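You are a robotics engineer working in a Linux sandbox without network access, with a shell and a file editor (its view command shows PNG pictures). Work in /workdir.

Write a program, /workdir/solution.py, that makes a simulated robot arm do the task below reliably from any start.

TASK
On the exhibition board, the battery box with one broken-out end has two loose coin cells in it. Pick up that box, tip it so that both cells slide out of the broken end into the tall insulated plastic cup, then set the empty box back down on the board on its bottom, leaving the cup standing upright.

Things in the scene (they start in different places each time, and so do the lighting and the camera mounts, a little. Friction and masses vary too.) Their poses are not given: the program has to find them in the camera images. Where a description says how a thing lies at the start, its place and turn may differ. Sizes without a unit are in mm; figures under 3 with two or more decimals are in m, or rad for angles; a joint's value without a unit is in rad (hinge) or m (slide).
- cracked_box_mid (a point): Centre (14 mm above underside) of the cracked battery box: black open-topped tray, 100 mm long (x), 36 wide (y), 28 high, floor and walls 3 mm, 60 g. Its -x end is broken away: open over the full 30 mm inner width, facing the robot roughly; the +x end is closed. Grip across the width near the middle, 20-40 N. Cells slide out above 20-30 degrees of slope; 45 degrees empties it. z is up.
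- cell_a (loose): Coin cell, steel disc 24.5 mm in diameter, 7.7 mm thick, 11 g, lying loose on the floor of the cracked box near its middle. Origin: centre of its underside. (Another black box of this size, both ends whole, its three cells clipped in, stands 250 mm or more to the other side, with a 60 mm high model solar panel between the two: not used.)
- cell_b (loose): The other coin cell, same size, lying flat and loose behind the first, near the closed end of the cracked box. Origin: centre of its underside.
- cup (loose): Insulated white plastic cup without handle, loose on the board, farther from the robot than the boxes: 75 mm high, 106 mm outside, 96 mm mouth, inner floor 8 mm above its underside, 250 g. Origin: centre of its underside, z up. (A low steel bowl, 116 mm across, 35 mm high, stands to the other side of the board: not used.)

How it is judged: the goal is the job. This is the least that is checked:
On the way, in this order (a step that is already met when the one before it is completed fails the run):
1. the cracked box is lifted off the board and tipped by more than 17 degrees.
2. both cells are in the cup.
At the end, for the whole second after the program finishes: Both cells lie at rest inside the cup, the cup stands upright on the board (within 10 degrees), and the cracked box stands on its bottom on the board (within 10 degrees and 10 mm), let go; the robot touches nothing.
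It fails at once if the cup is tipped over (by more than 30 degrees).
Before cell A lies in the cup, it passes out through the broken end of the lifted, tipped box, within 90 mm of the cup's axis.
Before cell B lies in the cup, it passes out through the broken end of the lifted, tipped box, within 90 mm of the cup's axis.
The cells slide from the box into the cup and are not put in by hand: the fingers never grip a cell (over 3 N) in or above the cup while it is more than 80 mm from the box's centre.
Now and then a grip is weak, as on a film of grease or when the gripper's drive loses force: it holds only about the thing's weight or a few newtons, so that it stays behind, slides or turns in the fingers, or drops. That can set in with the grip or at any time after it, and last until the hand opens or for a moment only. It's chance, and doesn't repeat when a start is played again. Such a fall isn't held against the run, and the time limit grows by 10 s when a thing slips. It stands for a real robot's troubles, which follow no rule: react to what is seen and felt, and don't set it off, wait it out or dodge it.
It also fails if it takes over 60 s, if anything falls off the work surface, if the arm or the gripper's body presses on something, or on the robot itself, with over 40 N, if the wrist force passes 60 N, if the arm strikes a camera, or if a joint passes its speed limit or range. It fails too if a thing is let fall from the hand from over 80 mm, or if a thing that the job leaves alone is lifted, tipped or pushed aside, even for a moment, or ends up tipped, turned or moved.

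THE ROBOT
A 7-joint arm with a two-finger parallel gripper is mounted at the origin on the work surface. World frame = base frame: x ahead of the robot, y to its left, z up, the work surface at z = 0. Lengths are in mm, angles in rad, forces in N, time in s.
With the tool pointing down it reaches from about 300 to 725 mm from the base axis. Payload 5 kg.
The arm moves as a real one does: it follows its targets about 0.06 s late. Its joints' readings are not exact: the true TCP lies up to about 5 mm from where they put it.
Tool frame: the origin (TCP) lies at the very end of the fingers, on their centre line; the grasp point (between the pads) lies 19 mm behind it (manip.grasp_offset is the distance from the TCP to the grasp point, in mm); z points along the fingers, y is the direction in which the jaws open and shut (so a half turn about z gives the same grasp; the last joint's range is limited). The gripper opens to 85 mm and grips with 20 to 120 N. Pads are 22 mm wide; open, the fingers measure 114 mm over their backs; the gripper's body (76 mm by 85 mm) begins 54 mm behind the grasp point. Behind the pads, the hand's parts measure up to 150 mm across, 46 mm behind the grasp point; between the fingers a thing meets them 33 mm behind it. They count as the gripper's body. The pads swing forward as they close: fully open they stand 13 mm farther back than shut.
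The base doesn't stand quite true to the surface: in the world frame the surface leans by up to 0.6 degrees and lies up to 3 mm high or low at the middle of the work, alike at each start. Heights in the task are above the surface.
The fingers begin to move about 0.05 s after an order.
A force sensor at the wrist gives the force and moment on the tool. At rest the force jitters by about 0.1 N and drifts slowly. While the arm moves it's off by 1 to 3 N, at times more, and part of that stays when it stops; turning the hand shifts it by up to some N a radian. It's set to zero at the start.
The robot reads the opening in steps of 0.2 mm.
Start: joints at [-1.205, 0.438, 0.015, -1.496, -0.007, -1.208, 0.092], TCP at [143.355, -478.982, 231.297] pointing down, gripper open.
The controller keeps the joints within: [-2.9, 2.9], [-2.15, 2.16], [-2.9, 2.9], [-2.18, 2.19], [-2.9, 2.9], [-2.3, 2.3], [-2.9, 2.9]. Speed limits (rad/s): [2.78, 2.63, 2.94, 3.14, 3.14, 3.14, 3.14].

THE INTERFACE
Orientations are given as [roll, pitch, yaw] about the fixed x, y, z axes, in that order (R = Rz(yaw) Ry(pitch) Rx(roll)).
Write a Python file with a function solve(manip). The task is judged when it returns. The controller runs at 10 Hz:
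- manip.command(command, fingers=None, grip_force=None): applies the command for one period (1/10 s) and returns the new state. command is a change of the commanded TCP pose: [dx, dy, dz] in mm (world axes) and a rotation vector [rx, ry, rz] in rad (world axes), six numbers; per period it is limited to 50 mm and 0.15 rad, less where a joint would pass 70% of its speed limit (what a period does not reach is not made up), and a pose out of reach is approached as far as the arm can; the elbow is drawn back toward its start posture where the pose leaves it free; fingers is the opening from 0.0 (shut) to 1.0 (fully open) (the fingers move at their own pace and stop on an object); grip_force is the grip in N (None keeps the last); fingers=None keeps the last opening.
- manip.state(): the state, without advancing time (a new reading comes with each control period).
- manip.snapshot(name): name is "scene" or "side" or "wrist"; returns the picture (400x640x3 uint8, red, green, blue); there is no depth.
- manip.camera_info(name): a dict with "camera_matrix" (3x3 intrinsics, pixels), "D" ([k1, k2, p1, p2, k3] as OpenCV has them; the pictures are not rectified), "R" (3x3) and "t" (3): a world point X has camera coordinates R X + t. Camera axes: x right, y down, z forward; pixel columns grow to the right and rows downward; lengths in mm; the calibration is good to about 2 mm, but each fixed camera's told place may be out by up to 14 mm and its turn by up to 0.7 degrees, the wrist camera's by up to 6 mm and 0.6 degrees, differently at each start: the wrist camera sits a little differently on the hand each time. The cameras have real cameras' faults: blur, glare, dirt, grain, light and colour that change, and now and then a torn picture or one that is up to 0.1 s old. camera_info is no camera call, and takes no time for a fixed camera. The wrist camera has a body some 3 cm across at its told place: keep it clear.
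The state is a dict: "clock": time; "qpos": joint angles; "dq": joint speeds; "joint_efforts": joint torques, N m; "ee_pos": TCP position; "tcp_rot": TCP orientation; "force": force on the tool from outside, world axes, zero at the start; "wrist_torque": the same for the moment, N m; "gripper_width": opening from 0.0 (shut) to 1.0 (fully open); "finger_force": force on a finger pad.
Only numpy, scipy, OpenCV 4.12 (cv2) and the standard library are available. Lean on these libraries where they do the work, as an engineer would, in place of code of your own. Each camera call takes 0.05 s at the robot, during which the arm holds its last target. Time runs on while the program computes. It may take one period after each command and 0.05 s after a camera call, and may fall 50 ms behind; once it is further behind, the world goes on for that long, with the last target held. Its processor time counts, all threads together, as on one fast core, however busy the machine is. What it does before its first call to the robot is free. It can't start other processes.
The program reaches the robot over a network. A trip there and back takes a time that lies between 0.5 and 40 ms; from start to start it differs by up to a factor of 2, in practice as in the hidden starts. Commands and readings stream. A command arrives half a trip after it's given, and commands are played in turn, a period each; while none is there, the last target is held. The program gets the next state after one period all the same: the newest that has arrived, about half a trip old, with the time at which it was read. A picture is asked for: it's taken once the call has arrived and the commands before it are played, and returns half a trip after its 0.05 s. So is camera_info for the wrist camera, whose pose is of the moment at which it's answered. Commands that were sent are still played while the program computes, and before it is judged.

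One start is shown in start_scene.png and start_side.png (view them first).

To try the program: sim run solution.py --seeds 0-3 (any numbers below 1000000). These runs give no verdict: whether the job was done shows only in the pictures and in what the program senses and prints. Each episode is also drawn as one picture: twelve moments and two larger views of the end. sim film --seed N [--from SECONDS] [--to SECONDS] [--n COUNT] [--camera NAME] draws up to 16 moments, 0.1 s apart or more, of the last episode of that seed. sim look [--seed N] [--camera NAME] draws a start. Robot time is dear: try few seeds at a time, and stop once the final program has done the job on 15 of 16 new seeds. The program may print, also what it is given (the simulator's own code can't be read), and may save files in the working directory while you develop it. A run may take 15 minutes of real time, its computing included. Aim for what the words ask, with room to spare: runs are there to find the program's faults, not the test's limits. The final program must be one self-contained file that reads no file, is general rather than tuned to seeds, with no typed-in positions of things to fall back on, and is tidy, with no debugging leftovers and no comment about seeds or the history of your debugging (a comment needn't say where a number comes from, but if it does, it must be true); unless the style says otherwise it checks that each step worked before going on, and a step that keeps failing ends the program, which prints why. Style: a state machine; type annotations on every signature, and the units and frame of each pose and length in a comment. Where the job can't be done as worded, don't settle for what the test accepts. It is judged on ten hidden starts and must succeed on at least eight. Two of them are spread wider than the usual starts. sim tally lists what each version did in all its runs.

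View /workdir/start_scene.png

View /workdir/start_side.png

```bash
cd /workdir; ls -la; sim --help; sim run --help; sim look --help; sim film --help; nproc; python3 -c "import matplotlib; print('mpl')"
```

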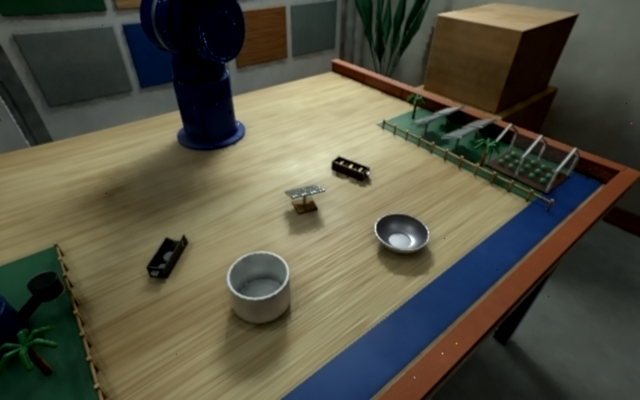

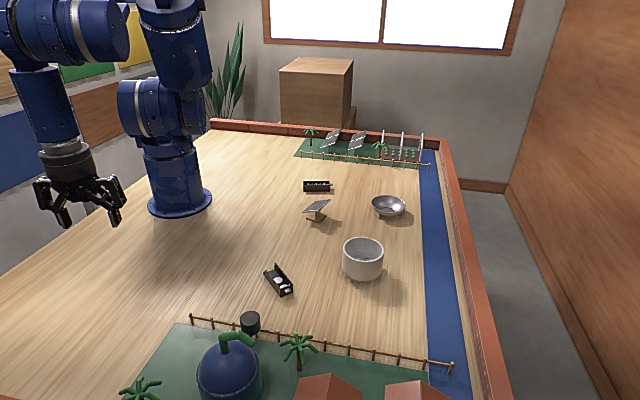

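```text
total 688
drwxr-xr-x  3 agent agent   4096 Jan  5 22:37 .
drwxr-xr-x 23 root  root    4096 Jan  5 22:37 ..
drwxr-xr-x  2 agent agent   4096 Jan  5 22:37 pics
-rw-r--r--  1 agent agent 315075 Jan  1  1970 start_scene.png
-rw-r--r--  1 agent agent 374358 Jan  1  1970 start_side.png
usage: sim [-h] {run,look,film,tally} ...

positional arguments:
  {run,look,film,tally}

options:
  -h, --help            show this help message and exit
usage: sim run [-h] [--seeds SEEDS] [--film] program

positional arguments:
  program

options:
  -h, --help     show this help message and exit
  --seeds SEEDS
  --film
usage: sim look [-h] [--seed SEED] [--camera CAMERA]

options:
  -h, --help       show this help message and exit
  --seed SEED
  --camera CAMERA
usage: sim film [-h] [--seed SEED] [--from START] [--to STOP] [--n N]
                [--camera CAMERA]

options:
  -h, --help       show this help message and exit
  --seed SEED
  --from START
  --to STOP
  --n N
  --camera CAMERA
4
Traceback (most recent call last):
  File "<string>", line 1, in <module>
    import matplotlib; print('mpl')
    ^^^^^^^^^^^^^^^^^
ModuleNotFoundError: No module named 'matplotlib'
```

```bash
cd /workdir; for s in 0 1 2 3 4 5; do sim look --seed $s; done; sim look --seed 0 --camera wrist; ls pics; python3 -c "import cv2,scipy;print(cv2.__version__,scipy.__version__)"; python3 --version
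```

```text
picture: /workdir/pics/look_1.png
picture: /workdir/pics/look_2.png
picture: /workdir/pics/look_3.png
picture: /workdir/pics/look_4.png
picture: /workdir/pics/look_5.png
picture: /workdir/pics/look_6.png
picture: /workdir/pics/look_7.png
look_1.png
look_2.png
look_3.png
look_4.png
look_5.png
look_6.png
look_7.png
4.12.0 1.16.1
Python 3.13.15
```

```bash
cd /workdir; python3 -c "
import cv2,numpy as np
ims=[cv2.imread(f'pics/look_{i}.png') for i in range(1,8)]
print([i.shape for i in ims])
cv2.imwrite('m.png',np.vstack([np.hstack(ims[i:i+2]) for i in (0,2,4)]))"
```

View /workdir/m.png

View /workdir/pics/look_7.png

```text
[(400, 640, 3), (400, 640, 3), (400, 640, 3), (400, 640, 3), (400, 640, 3), (400, 640, 3), (400, 640, 3)]
```

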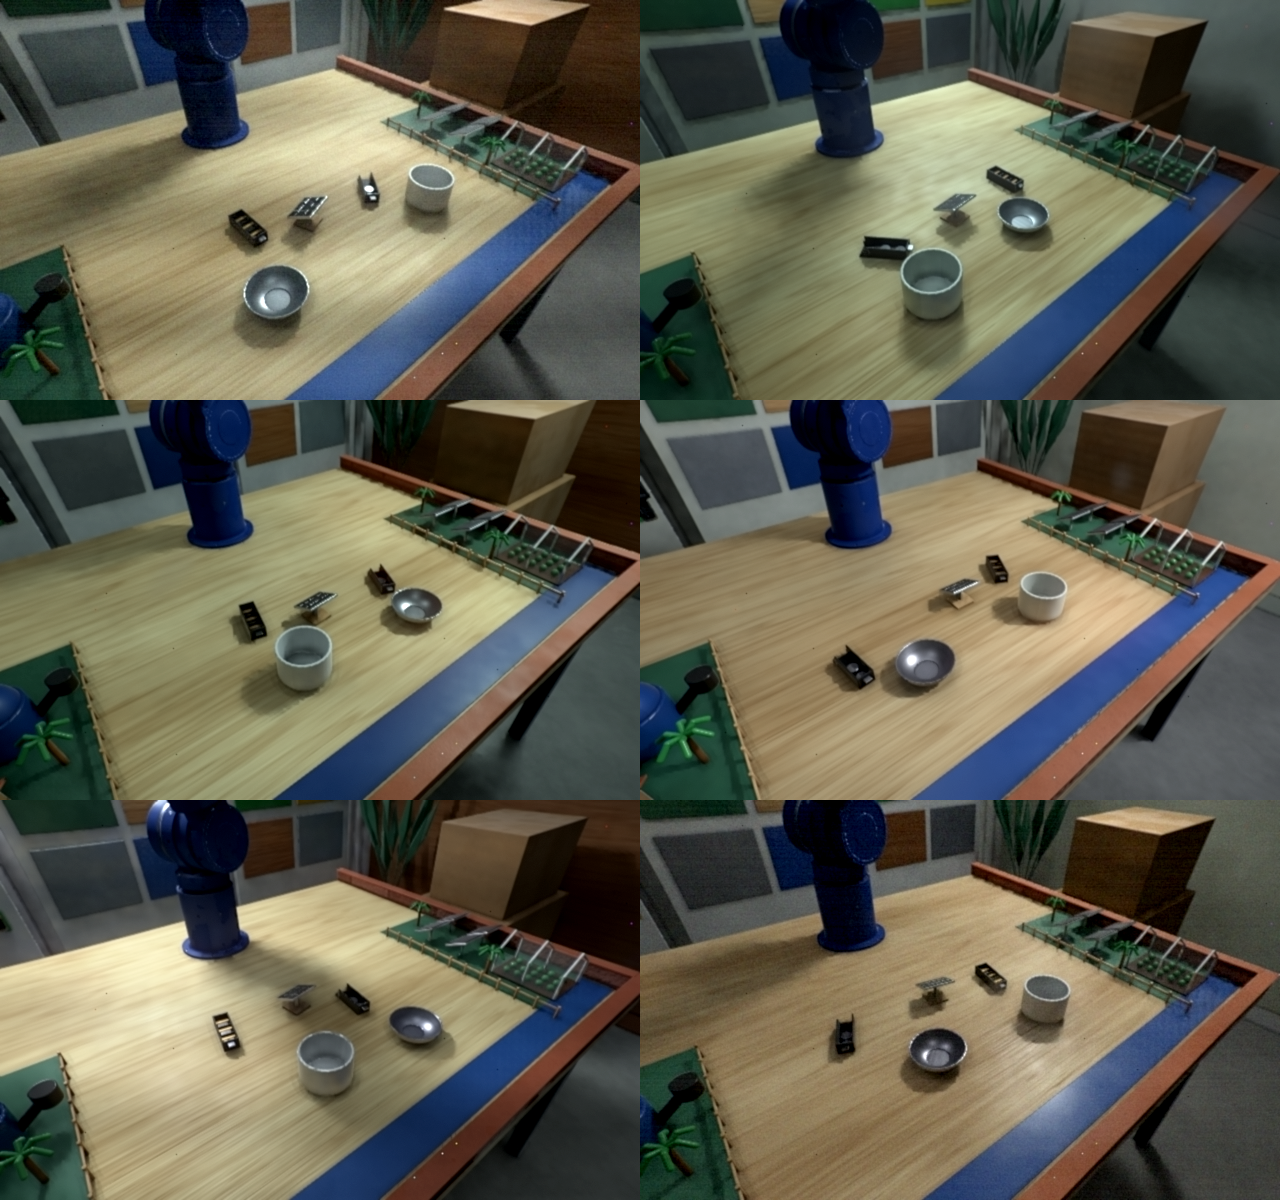

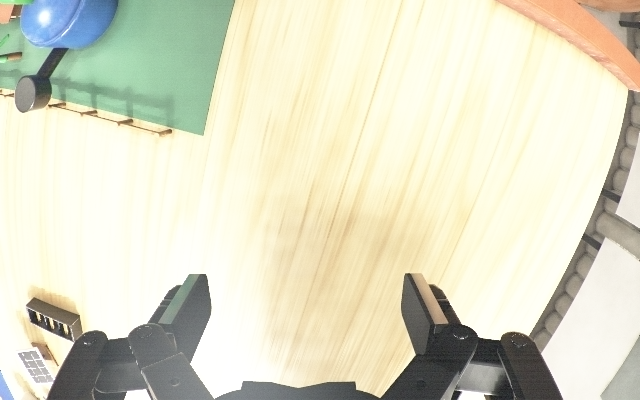

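```bash
cd /workdir; mkdir -p data; cat > probe0.py <<'E'
import numpy as np
def solve(manip):
    np.set_printoptions(precision=4,suppress=True)
    print(manip.state(), manip.grasp_offset)
    for n in ("scene","side","wrist"):
        c=manip.camera_info(n); print(n,c); print(-np.array(c['R']).T@np.array(c['t']))
    print([a for a in dir(manip) if not a.startswith('_')])
E
sim run probe0.py --seeds 0
```

```text
seed 0: ran (1.32 s)
  peaks (forces smoothed over 0.04 s; joint_speed as a share of its limit): {'wrist_N': 0.04, 'joint_speed': 0.0}
  printed:
    {'clock': 0.0, 'qpos': array([-1.2047,  0.4381,  0.0151, -1.4968, -0.0067, -1.2081,  0.0917]), 'dq': array([-0.0033, -0.0013, -0.0025, -0.0004,  0.0014,  0.0054,  0.0006]), 'joint_efforts': array([ -0.0601, -51.706 ,  -3.2957,  19.0366,  -1.1056,   0.0302,
             0.0423]), 'ee_pos': array([ 143.2951, -478.6164,  230.7844]), 'tcp_rot': array([-3.1416,  0.0014, -1.2799]), 'force': array([0., 0., 0.]), 'wrist_torque': array([-0.0037, -0.0024, -0.0055]), 'finger_force': 0.0, 'gripper_width': 1.0004683840749415} 18.700000000000003
    scene {'camera_matrix': array([[355.1333,   0.    , 319.5   ],
           [  0.    , 355.1333, 199.5   ],
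           [  0.    ,   0.    ,   1.    ]]), 'D': array([-0.05,  0.06,  0.  ,  0.  ,  0.  ]), 'R': array([[ 0.6189,  0.7854,  0.0062],
           [ 0.4844, -0.3754, -0.7902],
           [-0.6183,  0.4921, -0.6128]]), 't': array([-337.5059, -201.9517, 1160.0449])}
    [1023.9901 -381.5538  553.4075]
    side {'camera_matrix': array([[360.225 ,   0.    , 321.2333],
           [  0.    , 359.8583, 200.35  ],
           [  0.    ,   0.    ,   1.    ]]), 'D': array([-0.0533,  0.0613,  0.0001,  0.0002, -0.0203]), 'R': array([[ 0.9812,  0.1931,  0.0016],
           [ 0.0981, -0.4913, -0.8654],
           [-0.1664,  0.8493, -0.501 ]]), 't': array([-514.2919,   -7.1107, 1229.4919])}
    [ 709.8372 -948.3856  610.6498]
    wrist {'camera_matrix': array([[343.91,   0.  , 319.5 ],
           [  0.  , 345.42, 199.5 ],
           [  0.  ,   0.  ,   1.  ]]), 'D': array([-0.1935,  0.02  ,  0.    ,  0.    ,  0.    ]), 'R': array([[-0.9579, -0.2871, -0.0011],
           [-0.2724,  0.9079,  0.3186],
           [-0.0905,  0.3055, -0.9479]]), 't': array([ -9.1018, 432.2545, 538.3758])}
    [ 157.7364 -559.5096  372.6171]
    ['Unreachable', 'camera_info', 'command', 'grasp_offset', 'snapshot', 'state']
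1 run
```

```bash
cd /workdir; cat > probe1.py <<'E'
import numpy as np, pickle, time, os
from scipy.spatial.transform import Rotation as Rot
LOG=[];PICS=[]
def pose(m):
    s=m.state(); return np.array(s['ee_pos']),Rot.from_euler('xyz',s['tcp_rot'])
def move(m,p,R,v=350,w=1.0):
    p0,R0=pose(m); d=np.array(p)-p0; r=(R*R0.inv()).as_rotvec()
    n=int(max(3,np.ceil(15.7*max(np.linalg.norm(d)/v,np.linalg.norm(r)/w))))
    s=np.diff((1-np.cos(np.linspace(0,np.pi,n+1)))/2)
    for k in s: LOG.append(m.command(np.r_[d,r]*k))
    for k in range(3): LOG.append(m.command(np.zeros(6)))
    p1,R1=pose(m); print(m.state()['clock'],p1-p,(R*R1.inv()).magnitude(),m.state()['qpos'])
def snap(m,n):
    PICS.append((n,m.snapshot(n),m.camera_info(n),m.state()))
def down(yaw,tilt=0): return Rot.from_euler('xyz',[np.pi,-tilt,yaw])
def solve(m):
    np.set_printoptions(precision=3,suppress=True)
    snap(m,'scene');snap(m,'side');snap(m,'wrist')
    move(m,[500,0,330],down(0,.32),v=450,w=1.3)
    snap(m,'wrist');snap(m,'wrist');snap(m,'scene');snap(m,'side')
    print(m.state()['clock'])
    pickle.dump((LOG,PICS),open(f'data/p1_{int(abs(PICS[0][2]["t"][0])*100)}.pkl','wb'))
E
sim run probe1.py --seeds 0-5; ls data; python3 -c "
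import cv2,numpy as np,pickle,glob
ims=[pickle.load(open(f,'rb'))[1][3][1][...,::-1] for f in sorted(glob.glob('data/p1*'))]
cv2.imwrite('m.png',np.vstack([np.hstack(ims[i:i+2]) for i in (0,2,4)]))"
```

View /workdir/m.png

```text
seed 0: ran (4.35 s)
  peaks (forces smoothed over 0.04 s; joint_speed as a share of its limit): {'wrist_N': 0.99, 'joint_speed': 0.27}
  printed:
    2.7167 [-0.852 -1.671  0.469] 0.004404831018580489 [-0.175  0.051  0.309 -1.764 -0.068 -1.012  0.162]
    3.0417
seed 1: ran (4.44 s)
  peaks (forces smoothed over 0.04 s; joint_speed as a share of its limit): {'wrist_N': 1.0, 'joint_speed': 0.27}
  printed:
    2.7583 [-0.896 -1.644  0.455] 0.004265111583579373 [-0.176  0.05   0.31  -1.764 -0.068 -1.012  0.162]
    3.1333
seed 2: ran (4.37 s)
  peaks (forces smoothed over 0.04 s; joint_speed as a share of its limit): {'wrist_N': 1.0, 'joint_speed': 0.27}
  printed:
    2.725 [-0.875 -1.652  0.492] 0.0042473820080501925 [-0.176  0.05   0.31  -1.764 -0.068 -1.012  0.162]
    3.0583
seed 3: ran (4.33 s)
  peaks (forces smoothed over 0.04 s; joint_speed as a share of its limit): {'wrist_N': 0.99, 'joint_speed': 0.27}
  printed:
    2.7167 [-0.833 -1.706  0.536] 0.004460243778106888 [-0.175  0.05   0.309 -1.764 -0.068 -1.012  0.162]
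    3.025
seed 4: ran (4.33 s)
  peaks (forces smoothed over 0.04 s; joint_speed as a share of its limit): {'wrist_N': 0.99, 'joint_speed': 0.27}
  printed:
    2.7083 [-0.833 -1.663  0.524] 0.004418711292307601 [-0.175  0.051  0.309 -1.764 -0.068 -1.012  0.162]
    3.0167
seed 5: ran (4.38 s)
  peaks (forces smoothed over 0.04 s; joint_speed as a share of its limit): {'wrist_N': 0.99, 'joint_speed': 0.27}
  printed:
    2.7333 [-0.85  -1.633  0.509] 0.004171798440144775 [-0.176  0.05   0.31  -1.764 -0.068 -1.012  0.162]
    3.075
seed 0 drawn, picture: /workdir/pics/film_7_0.png
seed 1 drawn, picture: /workdir/pics/film_7_1.png
seed 2 drawn, picture: /workdir/pics/film_7_2.png
seed 3 drawn, picture: /workdir/pics/film_7_3.png
seed 4 drawn, picture: /workdir/pics/film_7_4.png
seed 5 drawn, picture: /workdir/pics/film_7_5.png
6 run
p1_33057.pkl
p1_33215.pkl
p1_33340.pkl
p1_33750.pkl
p1_34585.pkl
p1_35601.pkl
```

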